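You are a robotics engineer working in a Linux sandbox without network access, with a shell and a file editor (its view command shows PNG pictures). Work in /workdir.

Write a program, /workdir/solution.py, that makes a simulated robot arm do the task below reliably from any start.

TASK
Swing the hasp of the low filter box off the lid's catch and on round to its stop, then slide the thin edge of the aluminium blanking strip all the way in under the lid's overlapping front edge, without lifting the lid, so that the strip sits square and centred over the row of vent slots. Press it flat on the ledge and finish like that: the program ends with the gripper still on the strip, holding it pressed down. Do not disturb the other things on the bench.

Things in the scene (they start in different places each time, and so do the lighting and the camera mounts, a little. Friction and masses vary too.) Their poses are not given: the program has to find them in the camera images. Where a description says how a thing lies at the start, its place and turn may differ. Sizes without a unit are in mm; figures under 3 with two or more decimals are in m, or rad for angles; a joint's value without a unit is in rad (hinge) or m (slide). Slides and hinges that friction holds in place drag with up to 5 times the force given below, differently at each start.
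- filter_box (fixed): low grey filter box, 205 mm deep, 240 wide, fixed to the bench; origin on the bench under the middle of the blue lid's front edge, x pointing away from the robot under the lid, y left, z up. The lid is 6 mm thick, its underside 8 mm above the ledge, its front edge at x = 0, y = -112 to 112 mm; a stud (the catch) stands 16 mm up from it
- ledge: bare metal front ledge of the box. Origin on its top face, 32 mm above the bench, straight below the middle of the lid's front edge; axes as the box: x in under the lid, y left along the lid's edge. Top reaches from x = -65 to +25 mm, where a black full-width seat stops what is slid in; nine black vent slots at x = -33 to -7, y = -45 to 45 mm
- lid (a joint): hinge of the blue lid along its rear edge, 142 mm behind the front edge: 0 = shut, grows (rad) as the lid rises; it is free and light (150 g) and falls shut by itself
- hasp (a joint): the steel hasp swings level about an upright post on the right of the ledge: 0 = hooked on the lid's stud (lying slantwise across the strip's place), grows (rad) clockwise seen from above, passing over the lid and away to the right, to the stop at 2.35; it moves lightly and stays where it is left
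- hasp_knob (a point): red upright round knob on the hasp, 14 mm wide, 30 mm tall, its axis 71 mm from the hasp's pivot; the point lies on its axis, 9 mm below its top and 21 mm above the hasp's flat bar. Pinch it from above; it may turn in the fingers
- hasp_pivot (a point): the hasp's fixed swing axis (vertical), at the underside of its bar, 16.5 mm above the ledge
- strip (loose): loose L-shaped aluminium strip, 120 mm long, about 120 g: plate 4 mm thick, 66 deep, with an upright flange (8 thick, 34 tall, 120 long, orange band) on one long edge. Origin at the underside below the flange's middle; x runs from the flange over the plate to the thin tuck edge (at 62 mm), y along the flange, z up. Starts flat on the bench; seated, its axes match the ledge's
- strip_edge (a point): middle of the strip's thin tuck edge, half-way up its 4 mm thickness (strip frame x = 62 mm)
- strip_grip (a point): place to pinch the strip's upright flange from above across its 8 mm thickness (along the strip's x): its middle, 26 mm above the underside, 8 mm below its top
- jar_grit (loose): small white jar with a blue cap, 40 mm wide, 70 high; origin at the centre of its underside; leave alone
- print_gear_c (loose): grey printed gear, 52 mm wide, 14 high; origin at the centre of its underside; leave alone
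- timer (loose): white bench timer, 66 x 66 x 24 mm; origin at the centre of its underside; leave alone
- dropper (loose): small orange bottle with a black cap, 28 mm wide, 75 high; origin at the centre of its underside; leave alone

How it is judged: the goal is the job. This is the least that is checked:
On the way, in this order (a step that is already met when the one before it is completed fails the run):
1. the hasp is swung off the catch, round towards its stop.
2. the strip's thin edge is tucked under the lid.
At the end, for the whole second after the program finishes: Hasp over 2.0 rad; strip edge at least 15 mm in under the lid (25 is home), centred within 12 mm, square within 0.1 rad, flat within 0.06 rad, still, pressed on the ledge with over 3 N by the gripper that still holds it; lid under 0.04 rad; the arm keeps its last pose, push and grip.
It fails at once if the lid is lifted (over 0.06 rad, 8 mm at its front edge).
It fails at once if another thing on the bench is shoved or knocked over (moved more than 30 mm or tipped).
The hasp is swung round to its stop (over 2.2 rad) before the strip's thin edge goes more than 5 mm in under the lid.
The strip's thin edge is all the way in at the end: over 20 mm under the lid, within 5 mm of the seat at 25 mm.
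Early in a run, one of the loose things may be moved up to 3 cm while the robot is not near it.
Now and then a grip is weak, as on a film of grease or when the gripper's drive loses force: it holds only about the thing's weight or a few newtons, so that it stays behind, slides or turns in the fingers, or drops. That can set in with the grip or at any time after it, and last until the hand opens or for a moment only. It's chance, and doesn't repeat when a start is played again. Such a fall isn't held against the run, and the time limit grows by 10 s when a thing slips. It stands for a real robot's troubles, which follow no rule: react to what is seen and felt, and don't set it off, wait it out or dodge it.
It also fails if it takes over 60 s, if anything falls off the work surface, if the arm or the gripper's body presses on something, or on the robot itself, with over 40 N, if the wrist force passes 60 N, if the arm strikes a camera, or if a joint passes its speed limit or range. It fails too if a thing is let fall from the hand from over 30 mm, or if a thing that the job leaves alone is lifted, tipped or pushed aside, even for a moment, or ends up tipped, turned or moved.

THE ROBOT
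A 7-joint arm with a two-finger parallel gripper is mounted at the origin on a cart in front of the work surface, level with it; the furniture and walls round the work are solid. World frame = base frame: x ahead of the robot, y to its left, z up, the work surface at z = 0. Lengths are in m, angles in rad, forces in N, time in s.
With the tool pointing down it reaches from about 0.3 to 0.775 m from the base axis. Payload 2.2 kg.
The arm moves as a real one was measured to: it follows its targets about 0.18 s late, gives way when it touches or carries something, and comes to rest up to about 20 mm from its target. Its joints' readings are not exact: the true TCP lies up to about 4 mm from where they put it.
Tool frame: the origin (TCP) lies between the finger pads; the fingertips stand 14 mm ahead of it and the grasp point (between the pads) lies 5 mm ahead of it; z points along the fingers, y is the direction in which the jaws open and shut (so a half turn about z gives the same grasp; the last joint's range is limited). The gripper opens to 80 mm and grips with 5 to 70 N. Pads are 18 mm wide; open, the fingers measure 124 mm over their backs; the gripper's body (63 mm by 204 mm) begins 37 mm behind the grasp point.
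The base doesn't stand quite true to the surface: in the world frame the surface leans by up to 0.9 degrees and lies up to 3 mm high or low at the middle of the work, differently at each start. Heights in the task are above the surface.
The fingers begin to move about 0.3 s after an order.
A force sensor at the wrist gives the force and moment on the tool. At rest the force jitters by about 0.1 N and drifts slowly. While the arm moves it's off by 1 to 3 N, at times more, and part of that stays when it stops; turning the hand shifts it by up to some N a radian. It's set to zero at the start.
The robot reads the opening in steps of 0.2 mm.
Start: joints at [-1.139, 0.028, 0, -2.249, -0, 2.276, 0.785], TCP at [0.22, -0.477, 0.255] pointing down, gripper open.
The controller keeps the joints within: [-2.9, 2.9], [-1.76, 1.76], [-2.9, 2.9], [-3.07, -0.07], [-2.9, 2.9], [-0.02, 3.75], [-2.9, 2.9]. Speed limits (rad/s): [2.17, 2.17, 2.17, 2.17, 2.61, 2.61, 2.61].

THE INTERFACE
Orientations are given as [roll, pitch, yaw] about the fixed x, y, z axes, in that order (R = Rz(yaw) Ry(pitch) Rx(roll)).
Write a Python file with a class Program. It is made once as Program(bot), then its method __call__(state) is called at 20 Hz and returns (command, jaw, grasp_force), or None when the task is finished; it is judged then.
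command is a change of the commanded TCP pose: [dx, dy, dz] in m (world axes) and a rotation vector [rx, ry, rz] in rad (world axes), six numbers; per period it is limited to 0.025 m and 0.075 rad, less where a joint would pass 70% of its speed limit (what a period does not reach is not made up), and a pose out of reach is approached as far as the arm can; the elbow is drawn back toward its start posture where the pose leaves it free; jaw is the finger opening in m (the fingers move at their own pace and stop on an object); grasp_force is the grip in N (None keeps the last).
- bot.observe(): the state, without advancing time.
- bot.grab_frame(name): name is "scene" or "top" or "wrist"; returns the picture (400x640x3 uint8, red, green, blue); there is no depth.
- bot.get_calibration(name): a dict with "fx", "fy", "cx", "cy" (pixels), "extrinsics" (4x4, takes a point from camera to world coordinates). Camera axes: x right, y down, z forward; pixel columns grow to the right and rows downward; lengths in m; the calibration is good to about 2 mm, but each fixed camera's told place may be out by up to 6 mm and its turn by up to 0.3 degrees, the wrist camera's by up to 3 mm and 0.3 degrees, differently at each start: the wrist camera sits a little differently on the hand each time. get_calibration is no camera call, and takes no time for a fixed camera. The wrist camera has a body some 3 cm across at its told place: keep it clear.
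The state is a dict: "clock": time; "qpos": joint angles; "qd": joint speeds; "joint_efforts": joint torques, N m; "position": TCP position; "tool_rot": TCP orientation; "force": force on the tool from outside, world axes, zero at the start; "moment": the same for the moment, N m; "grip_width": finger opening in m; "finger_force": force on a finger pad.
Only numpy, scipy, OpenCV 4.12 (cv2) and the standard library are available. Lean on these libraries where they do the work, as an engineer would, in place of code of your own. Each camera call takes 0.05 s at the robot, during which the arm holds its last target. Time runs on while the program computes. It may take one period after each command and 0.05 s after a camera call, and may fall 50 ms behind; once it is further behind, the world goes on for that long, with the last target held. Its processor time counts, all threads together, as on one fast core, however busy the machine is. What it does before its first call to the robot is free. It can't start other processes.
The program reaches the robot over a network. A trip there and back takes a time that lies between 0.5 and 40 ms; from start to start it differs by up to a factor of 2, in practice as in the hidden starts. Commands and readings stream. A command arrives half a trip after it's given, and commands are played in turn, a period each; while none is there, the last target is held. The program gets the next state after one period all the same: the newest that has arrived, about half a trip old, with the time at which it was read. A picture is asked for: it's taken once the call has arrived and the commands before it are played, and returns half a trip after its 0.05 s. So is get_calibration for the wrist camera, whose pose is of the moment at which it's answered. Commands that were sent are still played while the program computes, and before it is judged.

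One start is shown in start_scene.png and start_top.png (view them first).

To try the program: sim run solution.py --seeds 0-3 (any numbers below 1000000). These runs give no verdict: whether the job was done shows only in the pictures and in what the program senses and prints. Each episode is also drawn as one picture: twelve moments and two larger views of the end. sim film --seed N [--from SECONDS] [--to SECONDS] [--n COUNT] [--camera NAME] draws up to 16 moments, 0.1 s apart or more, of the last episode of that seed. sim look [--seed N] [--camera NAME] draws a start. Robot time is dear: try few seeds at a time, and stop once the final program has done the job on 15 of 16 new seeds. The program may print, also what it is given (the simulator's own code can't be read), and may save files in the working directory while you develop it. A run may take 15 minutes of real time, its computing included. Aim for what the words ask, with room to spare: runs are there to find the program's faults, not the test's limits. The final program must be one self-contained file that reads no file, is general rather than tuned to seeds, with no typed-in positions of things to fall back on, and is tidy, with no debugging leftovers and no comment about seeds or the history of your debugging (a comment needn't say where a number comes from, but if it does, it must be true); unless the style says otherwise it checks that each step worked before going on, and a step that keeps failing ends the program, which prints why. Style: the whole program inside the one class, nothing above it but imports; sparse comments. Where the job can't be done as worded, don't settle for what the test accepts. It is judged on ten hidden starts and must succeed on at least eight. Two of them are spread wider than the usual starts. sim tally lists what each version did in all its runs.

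View /workdir/start_scene.png

View /workdir/start_top.png

```bash
cd /workdir; ls -la; sim --help; sim run --help; sim look --help; sim film --help; nproc; python3 -V
```

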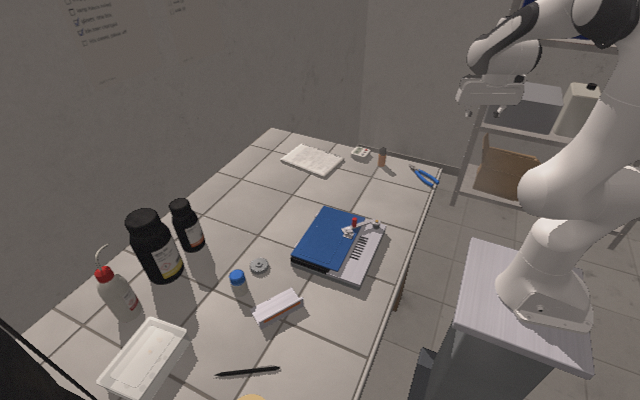

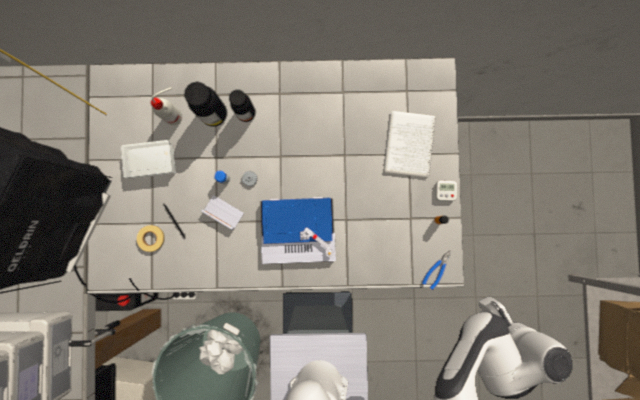

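```text
total 768
drwxr-xr-x  3 agent agent   4096 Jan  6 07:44 .
drwxr-xr-x 23 root  root    4096 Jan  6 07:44 ..
drwxr-xr-x  2 agent agent   4096 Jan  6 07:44 pics
-rw-r--r--  1 agent agent 363122 Jan  1  1970 start_scene.png
-rw-r--r--  1 agent agent 406989 Jan  1  1970 start_top.png
usage: sim [-h] {run,look,film,tally} ...

positional arguments:
  {run,look,film,tally}

options:
  -h, --help            show this help message and exit
usage: sim run [-h] [--seeds SEEDS] [--film] program

positional arguments:
  program

options:
  -h, --help     show this help message and exit
  --seeds SEEDS
  --film
usage: sim look [-h] [--seed SEED] [--camera CAMERA]

options:
  -h, --help       show this help message and exit
  --seed SEED
  --camera CAMERA
usage: sim film [-h] [--seed SEED] [--from START] [--to STOP] [--n N]
                [--camera CAMERA]

options:
  -h, --help       show this help message and exit
  --seed SEED
  --from START
  --to STOP
  --n N
  --camera CAMERA
4
Python 3.13.15
```

```bash
cd /workdir; for s in 0 1 2 3 4 5 6 7; do sim look --seed $s --camera top; done; sim look --seed 0 --camera wrist; ls pics; sim tally
```

```text
picture: /workdir/pics/look_1.png
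picture: /workdir/pics/look_2.png
picture: /workdir/pics/look_3.png
picture: /workdir/pics/look_4.png
picture: /workdir/pics/look_5.png
picture: /workdir/pics/look_6.png
picture: /workdir/pics/look_7.png
picture: /workdir/pics/look_8.png
picture: /workdir/pics/look_9.png
look_1.png
look_2.png
look_3.png
look_4.png
look_5.png
look_6.png
look_7.png
look_8.png
look_9.png
no runs yet
```

```bash
cd /workdir; python3 -c "
import cv2,numpy as np
I=[cv2.imread(f'pics/look_{i}.png') for i in range(1,10)]
print([i.shape for i in I])
cv2.imwrite('m.png',np.vstack([np.hstack(I[i:i+3]) for i in (0,3,6)]))"
```

View /workdir/m.png

```text
[(400, 640, 3), (400, 640, 3), (400, 640, 3), (400, 640, 3), (400, 640, 3), (400, 640, 3), (400, 640, 3), (400, 640, 3), (400, 640, 3)]
```

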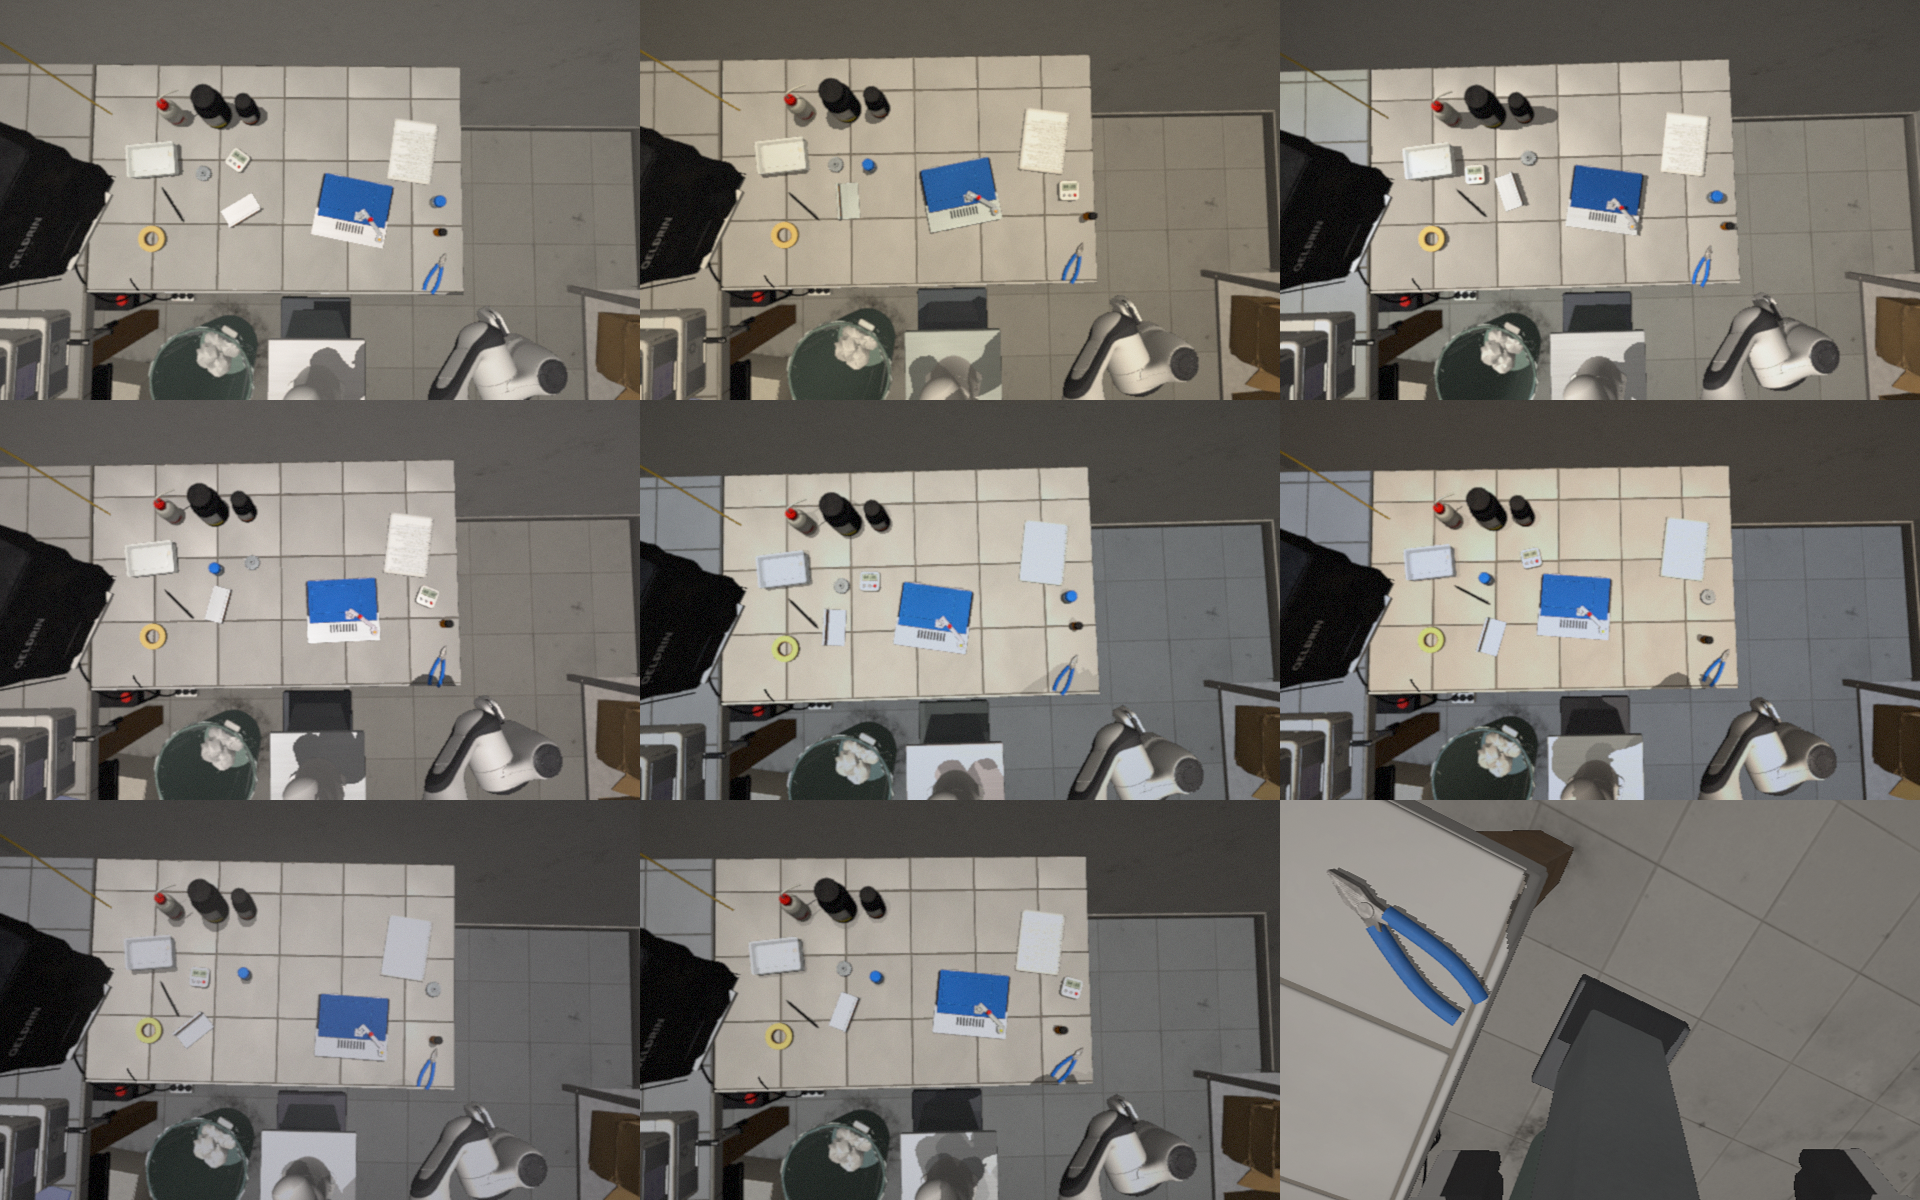

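```bash
cd /workdir; mkdir -p d; cat > ex1.py <<'E'
import numpy as np, cv2, pickle, time
from scipy.spatial.transform import Rotation as Ro
class Program:
    def __init__(s,bot):
        s.bot=bot; s.g=s.main(); s.log=[]; s.pics=[]
    def __call__(s,st):
        s.st=st
        s.log.append((st, getattr(s,'p',None)))
        try: return next(s.g)
        except StopIteration:
            pickle.dump((s.pics,s.log),open(f'/workdir/d/ex_{int(time.time()*10)}.pkl','wb')); return None
    def snap(s,n):
        s.pics.append((n,s.bot.grab_frame(n),s.bot.get_calibration(n),s.bot.observe()))
    def move(s,p,yaw,T,hold=1.):
        R=Ro.from_euler('xyz',[np.pi,0,yaw]); p0=s.p.copy(); rv=(R*s.R.inv()).as_rotvec(); n=int(T*20); a0=0
        for i in range(1,n+1):
            t=i/n; a=t**3*(10-15*t+6*t*t)
            d=(np.array(p)-p0)*(a-a0); s.p=s.p+d
            yield np.r_[d,rv*(a-a0)],0.08,20
            a0=a
        s.R=R
        for i in range(int(hold*20)): yield np.zeros(6),0.08,20
        print(np.round(s.st['position']-s.p,4),np.round((Ro.from_euler('xyz',s.st['tool_rot'])*R.inv()).as_rotvec(),4),np.round(s.st['force'],2),np.round(s.st['qpos'],2))
    def main(s):
        print(s.st)
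        s.p=np.array(s.st['position']); s.R=Ro.from_euler('xyz',s.st['tool_rot'])
        for n in('top','scene','wrist'):
            s.snap(n); print(s.pics[-1][2])
        yield from s.move([.45,-.1,.25],0,2); s.snap('wrist')
        yield from s.move([.45,-.1,.15],0,1); s.snap('wrist')
        yield from s.move([.48,.25,.25],0,2); s.snap('wrist')
        yield from s.move([.48,.25,.14],0,1); s.snap('wrist')
        yield from s.move([.48,.25,.14],1.57,2); s.snap('wrist')
        yield from s.move([.45,-.1,.15],1.57,2); s.snap('wrist')
E
sim run ex1.py --seeds 0; ls d
```

```text
seed 0: ran (17.91 s)
  peaks (forces smoothed over 0.04 s; joint_speed as a share of its limit): {'wrist_N': 1.06, 'joint_speed': 0.54}
  printed:
    {'clock': 0.0, 'qpos': array([-1.13910201e+00,  2.77462910e-02,  1.04112677e-04, -2.25247403e+00,
           -1.50776804e-07,  2.27659363e+00,  7.85403989e-01]), 'qd': array([-0.00239659, -0.00122665, -0.00174116, -0.00017106,  0.00124082,
            0.00401909,  0.00043023]), 'joint_efforts': array([ -0.09867395, -29.27872589,  -0.06661154,  21.55343088,
             0.48005233,   2.44786651,   0.02950261]), 'position': array([ 0.21912264, -0.47552658,  0.25313123]), 'tool_rot': array([-3.1415899 ,  0.00362669, -1.13900481]), 'force': array([0., 0., 0.]), 'moment': array([-0.00243106, -0.0015725 , -0.00365671]), 'finger_force': 0.0, 'grip_width': 0.08058499999999999}
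    {'fx': 411.40311402326154, 'fy': 411.40311402326154, 'cx': 314.1690163153107, 'cy': 205.55989951203046, 'extrinsics': array([[ 2.68431996e-03, -9.97949102e-01,  6.39561099e-02,
             5.08303534e-01],
           [-9.99973461e-01, -2.24559758e-03,  6.93063786e-03,
             1.05034531e-03],
           [-6.77280414e-03, -6.39730167e-02, -9.97928646e-01,
             1.38865000e+00],
           [ 0.00000000e+00,  0.00000000e+00,  0.00000000e+00,
             1.00000000e+00]])}
    {'fx': 343.62257080499137, 'fy': 343.62257080499137, 'cx': 325.9320959885839, 'cy': 204.35168747627122, 'extrinsics': array([[-0.9251109 , -0.2436262 ,  0.29123202,  0.26020703],
           [-0.37912571,  0.6347484 , -0.67331877,  0.6709575 ],
           [-0.02082096, -0.73330808, -0.67957762,  0.77046501],
           [ 0.        ,  0.        ,  0.        ,  1.        ]])}
    {'fx': 430.9241137685434, 'fy': 430.9241137685434, 'cx': 324.05428900091806, 'cy': 204.59936701066906, 'extrinsics': array([[-0.90846414, -0.38478748, -0.16319163,  0.26410031],
           [-0.41795365,  0.83892302,  0.34860136, -0.5471614 ],
           [ 0.00276777,  0.38489837, -0.92295481,  0.33135289],
           [ 0.        ,  0.        ,  0.        ,  1.        ]])}
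    [-0.0071  0.0028 -0.0013] [ 0.0049 -0.0002 -0.02  ] [-5.75 -2.38 -0.46] [-0.46 -0.17  0.24 -2.49  0.06  2.33  0.54]
    [-0.0024  0.0001 -0.003 ] [0.0134 0.0048 0.0121] [-6.38 -2.65 -0.17] [-0.34  0.08  0.12 -2.53  0.01  2.6   0.54]
    [-0.004  -0.0028 -0.0039] [ 0.0137 -0.0122  0.0124] [-5.83 -2.47 -0.04] [ 0.25  0.07  0.23 -2.23 -0.01  2.31  1.26]
    [-0.0018 -0.0024 -0.0054] [-0.0001  0.0105  0.0141] [-6.08 -2.58  0.17] [ 0.37  0.29  0.1  -2.26 -0.04  2.54  1.28]
    [-0.0016 -0.0012 -0.0042] [-0.003   0.0047 -0.0156] [ -5.03 -10.52  -0.06] [ 0.32  0.29  0.16 -2.26 -0.08  2.54 -0.23]
    [ 0.001  -0.0004 -0.0069] [-0.0062  0.0167 -0.0125] [ -4.48 -10.34  -0.26] [-0.1   0.1  -0.12 -2.52  0.    2.6  -0.99]
seed 0 drawn, picture: /workdir/pics/film_1_0.png
1 run
ex_17992216238.pkl
```

```bash
cd /workdir; python3 -c "
import cv2,numpy as np,pickle,glob
from scipy.spatial.transform import Rotation as Ro
np.set_printoptions(precision=4,suppress=True)
P,L=pickle.load(open(glob.glob('d/ex*')[0],'rb'))
I=[p[1][...,::-1] for p in P[3:]]
cv2.imwrite('m.png',np.vstack([np.hstack(I[i:i+2]) for i in (0,2,4)]))
for n,im,c,st in P[2:]:
  T=np.eye(4);T[:3,:3]=Ro.from_euler('xyz',st['tool_rot']).as_matrix();T[:3,3]=st['position']
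  print(np.linalg.inv(T)@c['extrinsics'])
for st,p in L[1:125:2]: print(round(st['clock'],2),st['position']-p,st['force'])
"
```

View /workdir/m.png

```text
[[-0.0006 -0.9243 -0.3816  0.0836]
 [ 1.     -0.0016  0.0023 -0.0109]
 [-0.0028 -0.3816  0.9243 -0.0785]
 [ 0.      0.      0.      1.    ]]
[[-0.0006 -0.9243 -0.3816  0.0836]
 [ 1.     -0.0016  0.0023 -0.0109]
 [-0.0028 -0.3816  0.9243 -0.0785]
 [ 0.      0.      0.      1.    ]]
[[-0.0006 -0.9243 -0.3816  0.0836]
 [ 1.     -0.0016  0.0023 -0.0109]
 [-0.0027 -0.3815  0.9243 -0.0785]
 [ 0.      0.      0.      1.    ]]
[[-0.0006 -0.9243 -0.3816  0.0836]
 [ 1.     -0.0016  0.0023 -0.0109]
 [-0.0027 -0.3816  0.9243 -0.0785]
 [ 0.      0.      0.      1.    ]]
[[-0.0006 -0.9243 -0.3816  0.0836]
 [ 1.     -0.0016  0.0023 -0.0109]
 [-0.0027 -0.3816  0.9243 -0.0785]
 [ 0.      0.      0.      1.    ]]
[[-0.0006 -0.9243 -0.3816  0.0836]
 [ 1.     -0.0016  0.0023 -0.0109]
 [-0.0028 -0.3816  0.9243 -0.0785]
 [ 0.      0.      0.      1.    ]]
[[-0.0006 -0.9243 -0.3816  0.0836]
 [ 1.     -0.0016  0.0023 -0.0109]
 [-0.0028 -0.3816  0.9243 -0.0785]
 [ 0.      0.      0.      1.    ]]
0.23 [-0.     -0.0001 -0.    ] [-0.0296 -0.014  -0.0073]
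0.33 [-0.0009 -0.0014  0.    ] [-0.0095  0.0209 -0.0439]
0.43 [-0.0037 -0.006   0.    ] [-0.0502 -0.1987  0.0784]
0.53 [-0.0088 -0.0144 -0.0005] [-0.5172 -0.206  -0.3743]
0.63 [-0.0145 -0.0255 -0.0021] [-0.9277 -0.2798 -0.1801]
0.73 [-0.0194 -0.0378 -0.0046] [-1.2909 -1.1255 -0.3939]
0.83 [-0.0235 -0.0496 -0.0066] [-2.1266 -1.2837  0.1474]
0.93 [-0.0267 -0.0595 -0.0073] [-1.532  -1.1946 -1.3097]
1.03 [-0.0291 -0.067  -0.0069] [-1.4226  0.0627  0.6969]
1.13 [-0.0304 -0.0713 -0.0059] [-1.5324  0.2592 -0.3847]
1.23 [-0.0304 -0.072  -0.0049] [-2.3936  0.1091 -0.2171]
1.33 [-0.0297 -0.0696 -0.004 ] [-4.2709  0.0688 -0.4267]
1.43 [-0.0284 -0.0647 -0.0034] [-2.9607 -1.1114 -0.4726]
1.53 [-0.0267 -0.0577 -0.003 ] [-4.8234  0.5255 -0.6164]
1.63 [-0.0241 -0.0493 -0.0027] [-3.5254 -0.5465  1.3527]
1.73 [-0.022  -0.0397 -0.0028] [-3.5543  0.1655 -0.3647]
1.83 [-0.0205 -0.0292 -0.0027] [-4.9203 -0.4938 -0.2643]
1.93 [-0.0187 -0.0189 -0.0021] [-4.5985 -0.8342  0.0312]
2.03 [-0.0156 -0.0098 -0.001 ] [-4.9624 -0.8141 -0.1907]
2.13 [-0.012  -0.0028 -0.0003] [-5.9651 -1.4362 -0.1183]
2.23 [-0.0092  0.0013 -0.0005] [-6.128  -1.5755 -0.2019]
2.33 [-0.0079  0.0026 -0.001 ] [-5.9652 -1.668  -0.2668]
2.43 [-0.0075  0.0024 -0.0015] [-6.1386 -2.2241 -0.5075]
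2.53 [-0.0074  0.0019 -0.0017] [-6.4078 -2.41   -0.309 ]
2.63 [-0.0074  0.0017 -0.0017] [-6.0012 -2.3101 -0.3143]
2.73 [-0.0073  0.0019 -0.0016] [-5.9295 -2.2396 -0.5714]
2.83 [-0.0072  0.0022 -0.0015] [-5.9269 -2.2589 -0.2924]
2.93 [-0.0071  0.0025 -0.0014] [-5.8554 -2.2702 -0.3163]
3.03 [-0.0071  0.0026 -0.0013] [-5.7824 -2.3901 -0.3351]
3.13 [-0.0071  0.0028 -0.0013] [-5.8083 -2.258  -0.4542]
3.3 [-0.0071  0.0027 -0.0012] [-5.7362 -2.3494 -0.3623]
3.4 [-0.0071  0.0027  0.0013] [-5.8476 -2.3664 -0.26  ]
3.5 [-0.0069  0.0026  0.0086] [-5.9704 -2.0787 -0.0919]
3.6 [-0.006   0.0024  0.02  ] [-6.4914 -2.1175 -0.1766]
3.7 [-0.004   0.0019  0.0318] [-6.0087 -2.3908  0.8792]
3.8 [-0.0023  0.0012  0.0391] [-5.5779 -2.6593  1.1618]
3.9 [-0.0017  0.0006  0.0394] [-5.7629 -2.6277 -0.4426]
4.0 [-0.0019  0.0002  0.0331] [-6.7713 -1.7192 -0.3466]
4.1 [-0.0023 -0.0001  0.0223] [-5.8281 -2.7974 -0.6576]
4.2 [-0.0023 -0.0003  0.0102] [-5.6857 -2.7704 -0.4007]
4.3 [-0.0024 -0.0003  0.0011] [-5.7328 -2.5647 -0.9367]
4.4 [-0.0025 -0.0001 -0.0027] [-6.5455 -2.3579 -0.8573]
4.5 [-0.0024  0.     -0.0029] [-6.112  -2.3921 -0.4842]
4.6 [-0.0023  0.0002 -0.0029] [-6.0982 -2.3354 -0.0877]
4.7 [-0.0023  0.0003 -0.0029] [-6.3474 -2.3501 -0.1401]
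4.8 [-0.0023  0.0003 -0.0029] [-6.2479 -2.4016 -0.308 ]
4.9 [-0.0023  0.0002 -0.0029] [-6.1963 -2.4154 -0.2373]
5.0 [-0.0023  0.0001 -0.003 ] [-6.3103 -2.4139 -0.1927]
5.1 [-0.0023  0.0001 -0.003 ] [-6.331  -2.4371 -0.2898]
5.2 [-0.0023  0.0001 -0.003 ] [-6.373  -2.5008 -0.2905]
5.38 [-0.0024 -0.     -0.003 ] [-6.2972 -2.3687 -0.222 ]
5.47 [-0.0025 -0.0013 -0.0034] [-6.3088 -2.4822 -0.1683]
5.58 [-0.0028 -0.0054 -0.0046] [-6.3688 -2.6049 -0.1595]
5.67 [-0.0032 -0.0125 -0.0071] [-6.0272 -2.9594  0.0439]
5.78 [-0.0035 -0.0217 -0.0109] [-6.2177 -3.3531 -0.1177]
5.88 [-0.0032 -0.032  -0.0156] [-5.8824 -3.5633 -0.0797]
5.97 [-0.0019 -0.0422 -0.0199] [-5.8356 -3.728   0.1071]
6.08 [-0.0006 -0.0504 -0.0234] [-5.9342 -2.4076 -0.2751]
6.17 [-0.001  -0.0561 -0.026 ] [-6.5281 -3.344   0.8153]
6.28 [-0.0025 -0.0596 -0.0274] [-7.1002 -2.853  -0.3586]
6.38 [-0.0038 -0.0611 -0.0274] [-5.6536 -2.8289 -0.5463]
6.47 [-0.0049 -0.0606 -0.0264] [-6.6802 -2.4265 -0.0006]
```

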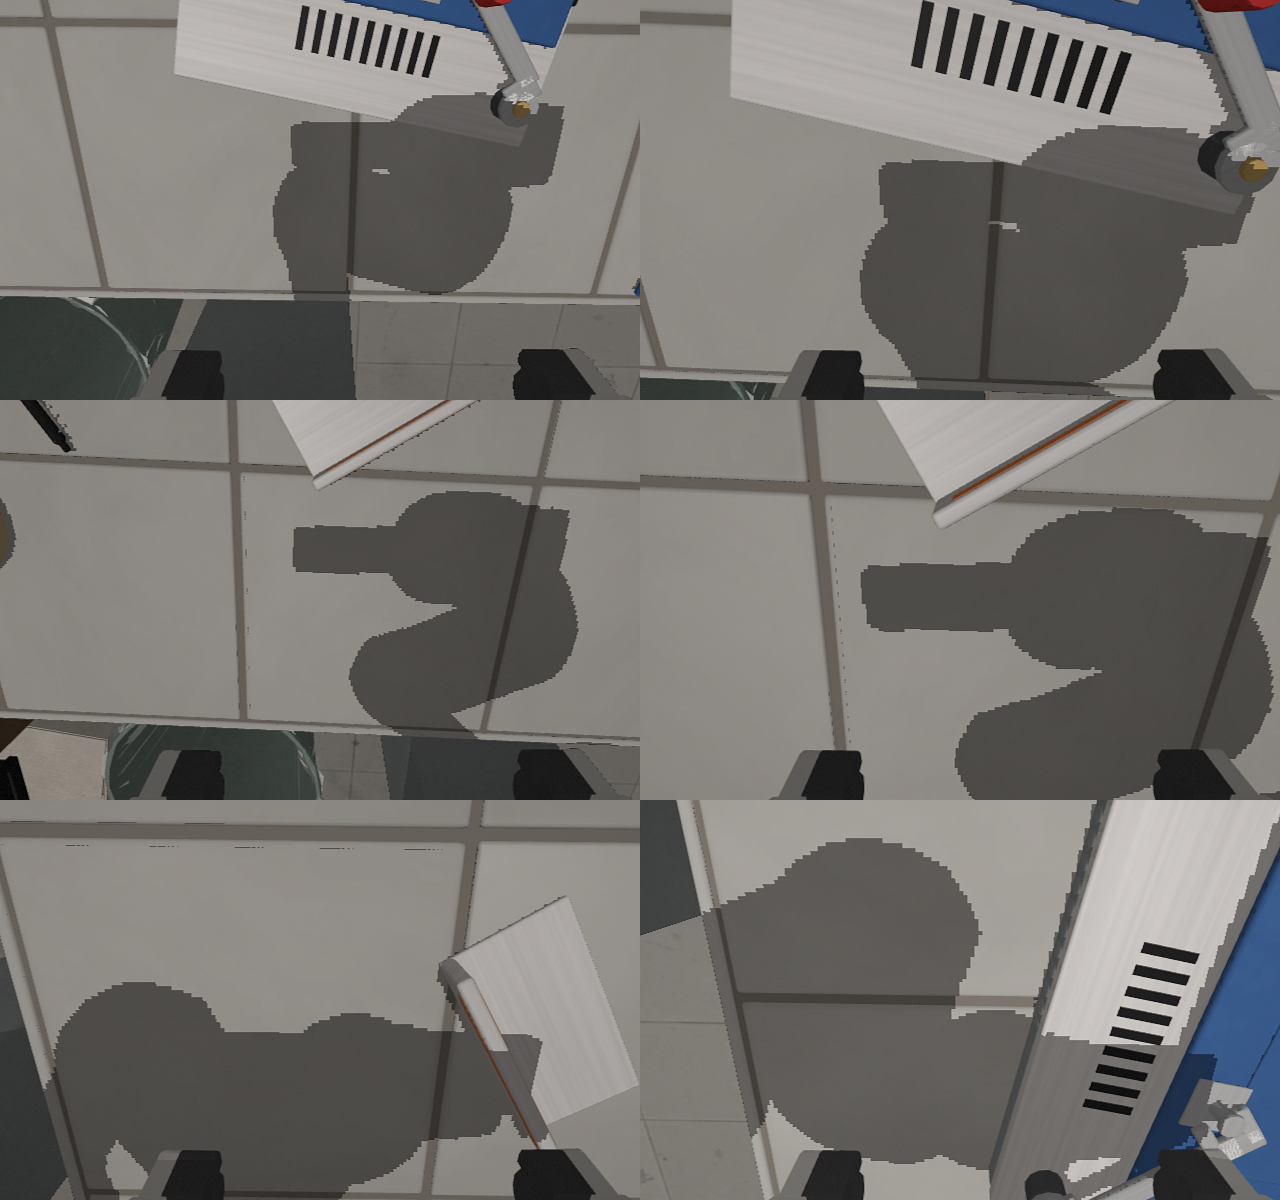

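```bash
cd /workdir; mkdir -p lk; for s in $(seq 0 23); do for c in top scene; do f=$(sim look --seed $s --camera $c | awk '{print $2}'); cp $f lk/${c}_$s.png; done; done; python3 -c "
import cv2,numpy as np
I=[cv2.resize(cv2.imread(f'lk/top_{i}.png')[130:280,140:290],None,fx=2.1,fy=2.1,interpolation=cv2.INTER_CUBIC) for i in range(24)]
cv2.imwrite('m.png',np.vstack([np.hstack(I[i:i+6]) for i in range(0,24,6)]))
I=[cv2.resize(cv2.imread(f'lk/scene_{i}.png')[230:380,190:340],None,fx=2.1,fy=2.1,interpolation=cv2.INTER_CUBIC) for i in range(24)]
cv2.imwrite('m2.png',np.vstack([np.hstack(I[i:i+6]) for i in range(0,24,6)]))"
```

View /workdir/m.png

View /workdir/m2.png

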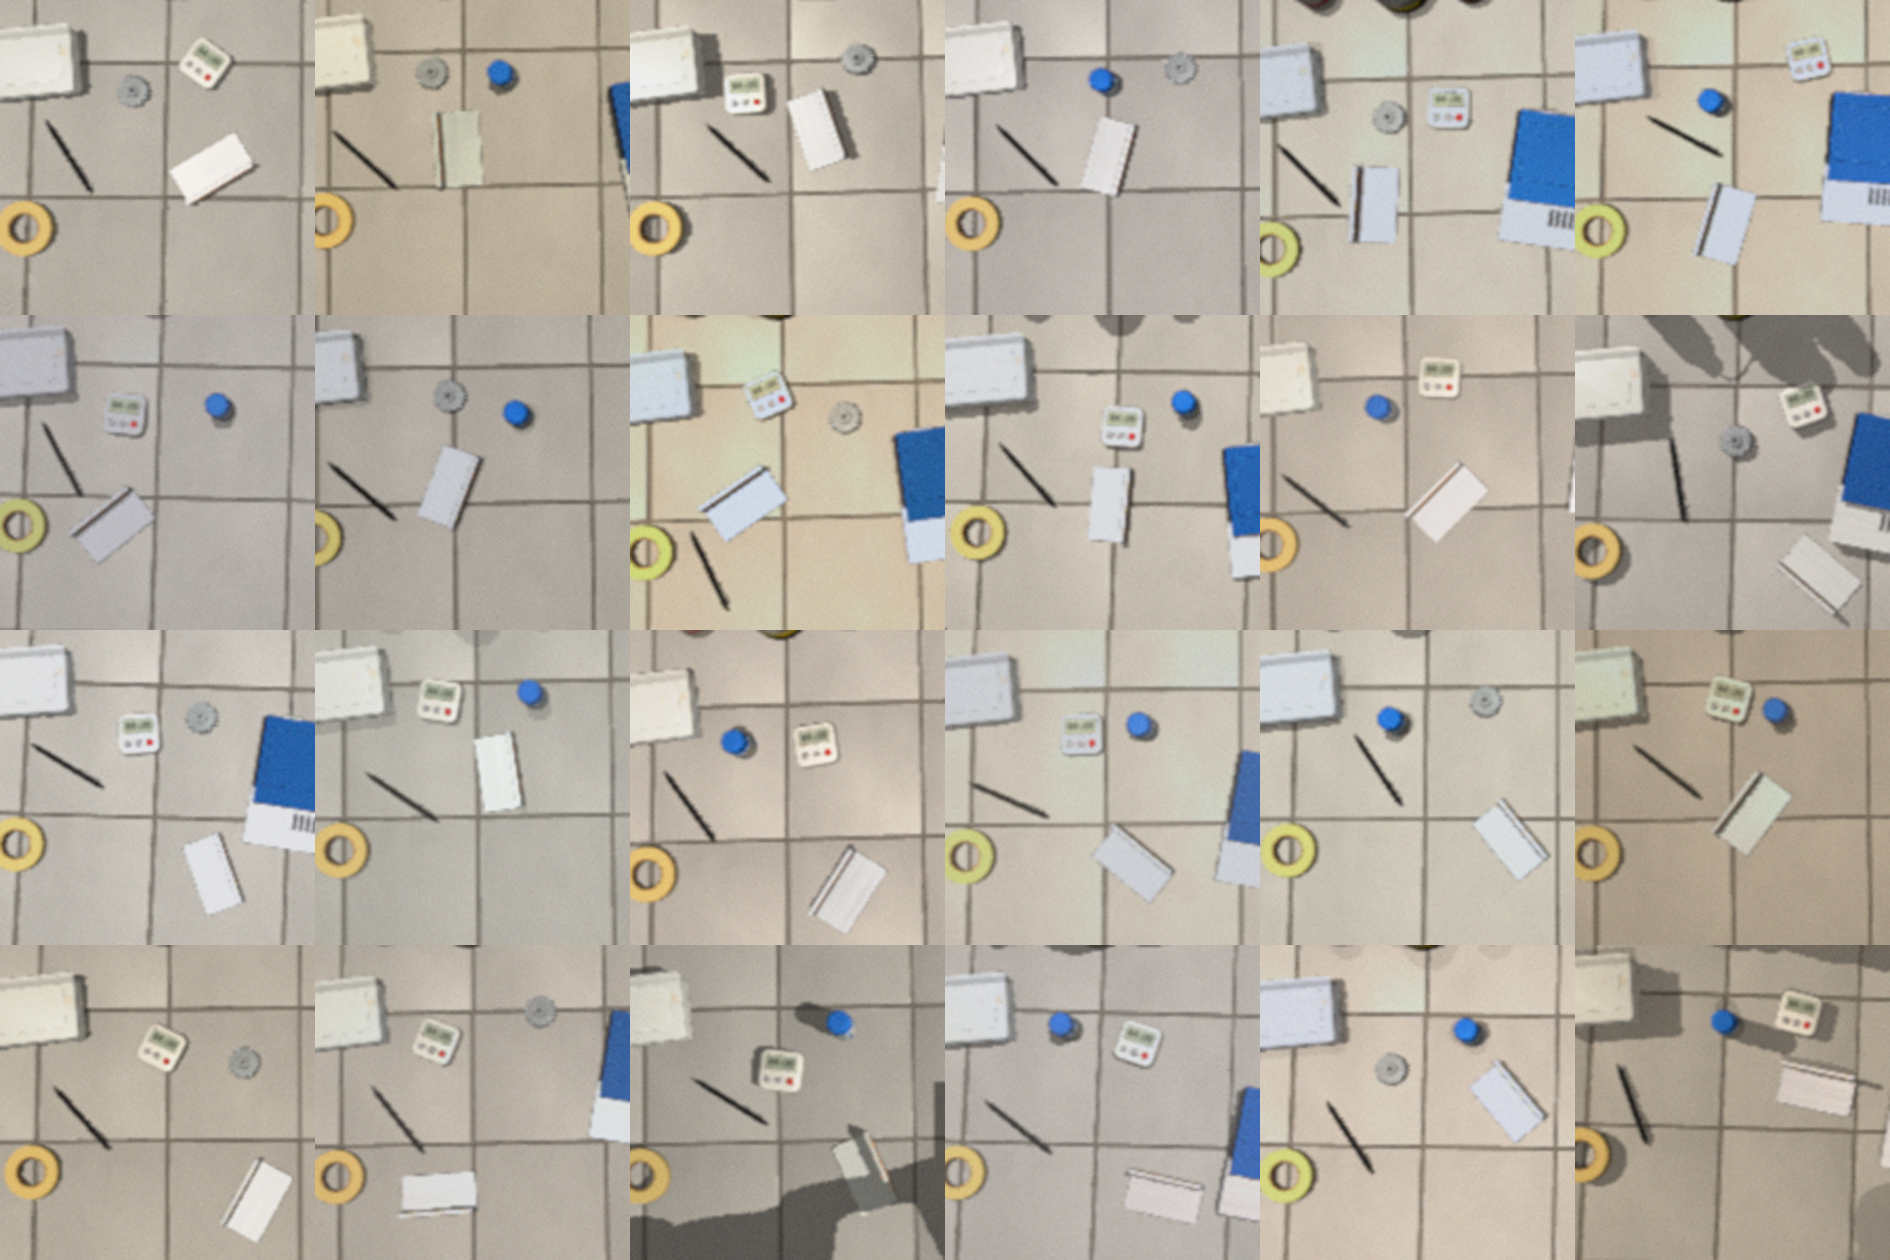

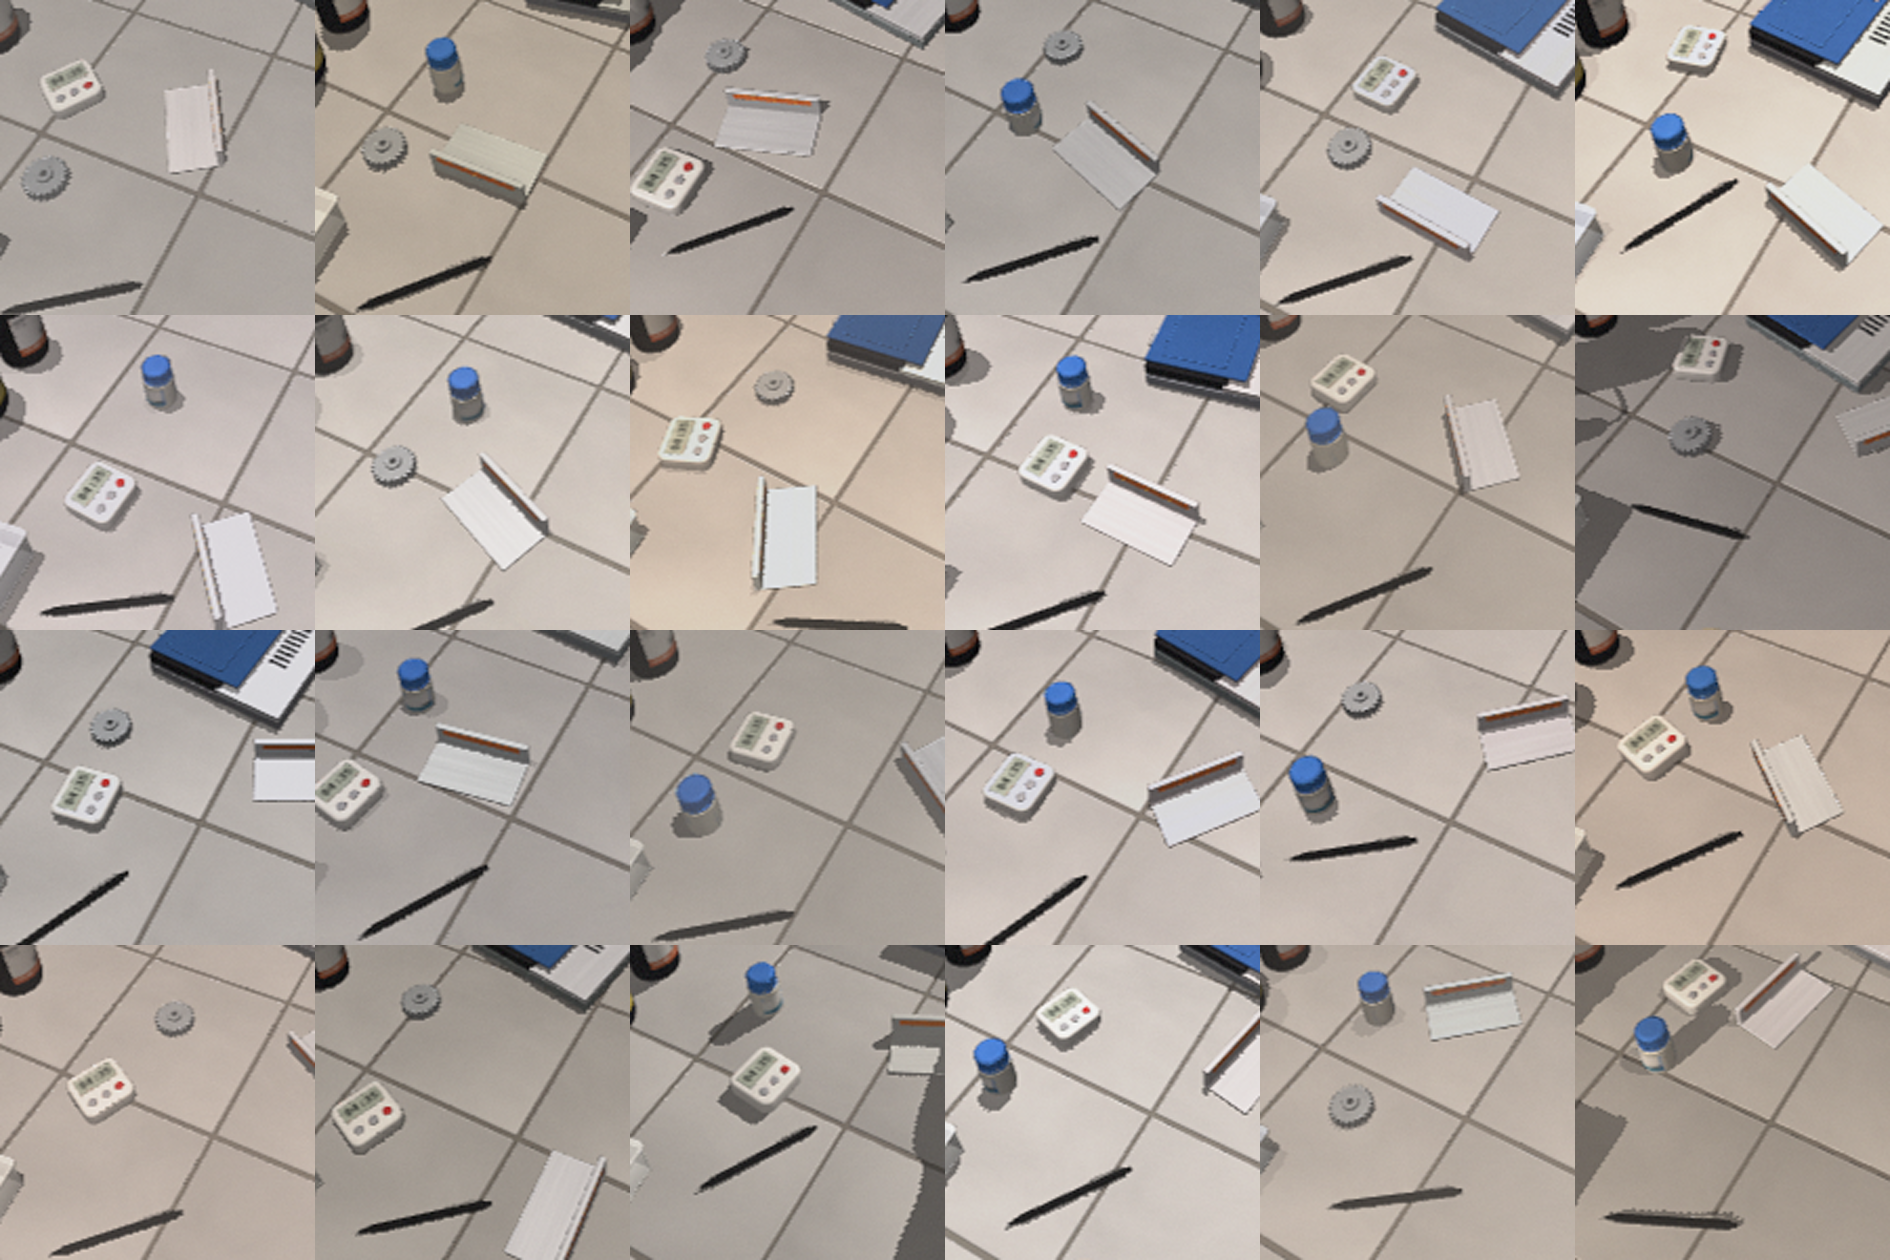

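```bash
cd /workdir; mv d/ex_* d/ex1.pkl; cat > ex2.py <<'E'
import pickle, hashlib
class Program:
    def __init__(s,bot): s.bot=bot
    def __call__(s,st):
        d={n:(s.bot.grab_frame(n),s.bot.get_calibration(n)) for n in('top','scene')}
        h=hashlib.md5(d['top'][0].tobytes()).hexdigest()[:8]
        pickle.dump(d,open(f'/workdir/d/f_{h}.pkl','wb')); print('ID',h)
E
time sim run ex2.py --seeds 0-39 > o.txt; head -12 o.txt; python3 - <<'E'
import re,os
t=open('o.txt').read()
for s,h in re.findall(r'seed (\d+): ran.*?ID (\w+)',t,re.S): os.rename(f'd/f_{h}.pkl',f'd/fix_{s}.pkl')
E
ls d
```

```text
seed 0: ran (1.42 s)
  peaks (forces smoothed over 0.04 s; joint_speed as a share of its limit): {'wrist_N': 0.07, 'joint_speed': 0.0}
  printed:
    ID 470566d4
seed 1: ran (1.42 s)
  peaks (forces smoothed over 0.04 s; joint_speed as a share of its limit): {'wrist_N': 0.1, 'joint_speed': 0.0}
  printed:
    ID 738e4d67
seed 2: ran (1.42 s)
  peaks (forces smoothed over 0.04 s; joint_speed as a share of its limit): {'wrist_N': 0.06, 'joint_speed': 0.0}
  printed:
    ID 1ccf9bd9
ex1.pkl
fix_0.pkl
fix_1.pkl
fix_10.pkl
fix_11.pkl
fix_12.pkl
fix_13.pkl
fix_14.pkl
fix_15.pkl
fix_16.pkl
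fix_17.pkl
fix_18.pkl
fix_19.pkl
fix_2.pkl
fix_20.pkl
fix_21.pkl
fix_22.pkl
fix_23.pkl
fix_24.pkl
fix_25.pkl
fix_26.pkl
fix_27.pkl
fix_28.pkl
fix_29.pkl
fix_3.pkl
fix_30.pkl
fix_31.pkl
fix_32.pkl
fix_33.pkl
fix_34.pkl
fix_35.pkl
fix_36.pkl
fix_37.pkl
fix_38.pkl
fix_39.pkl
fix_4.pkl
fix_5.pkl
fix_6.pkl
fix_7.pkl
fix_8.pkl
fix_9.pkl

real	0m42.108s
user	0m0.020s
sys	0m0.015s
```

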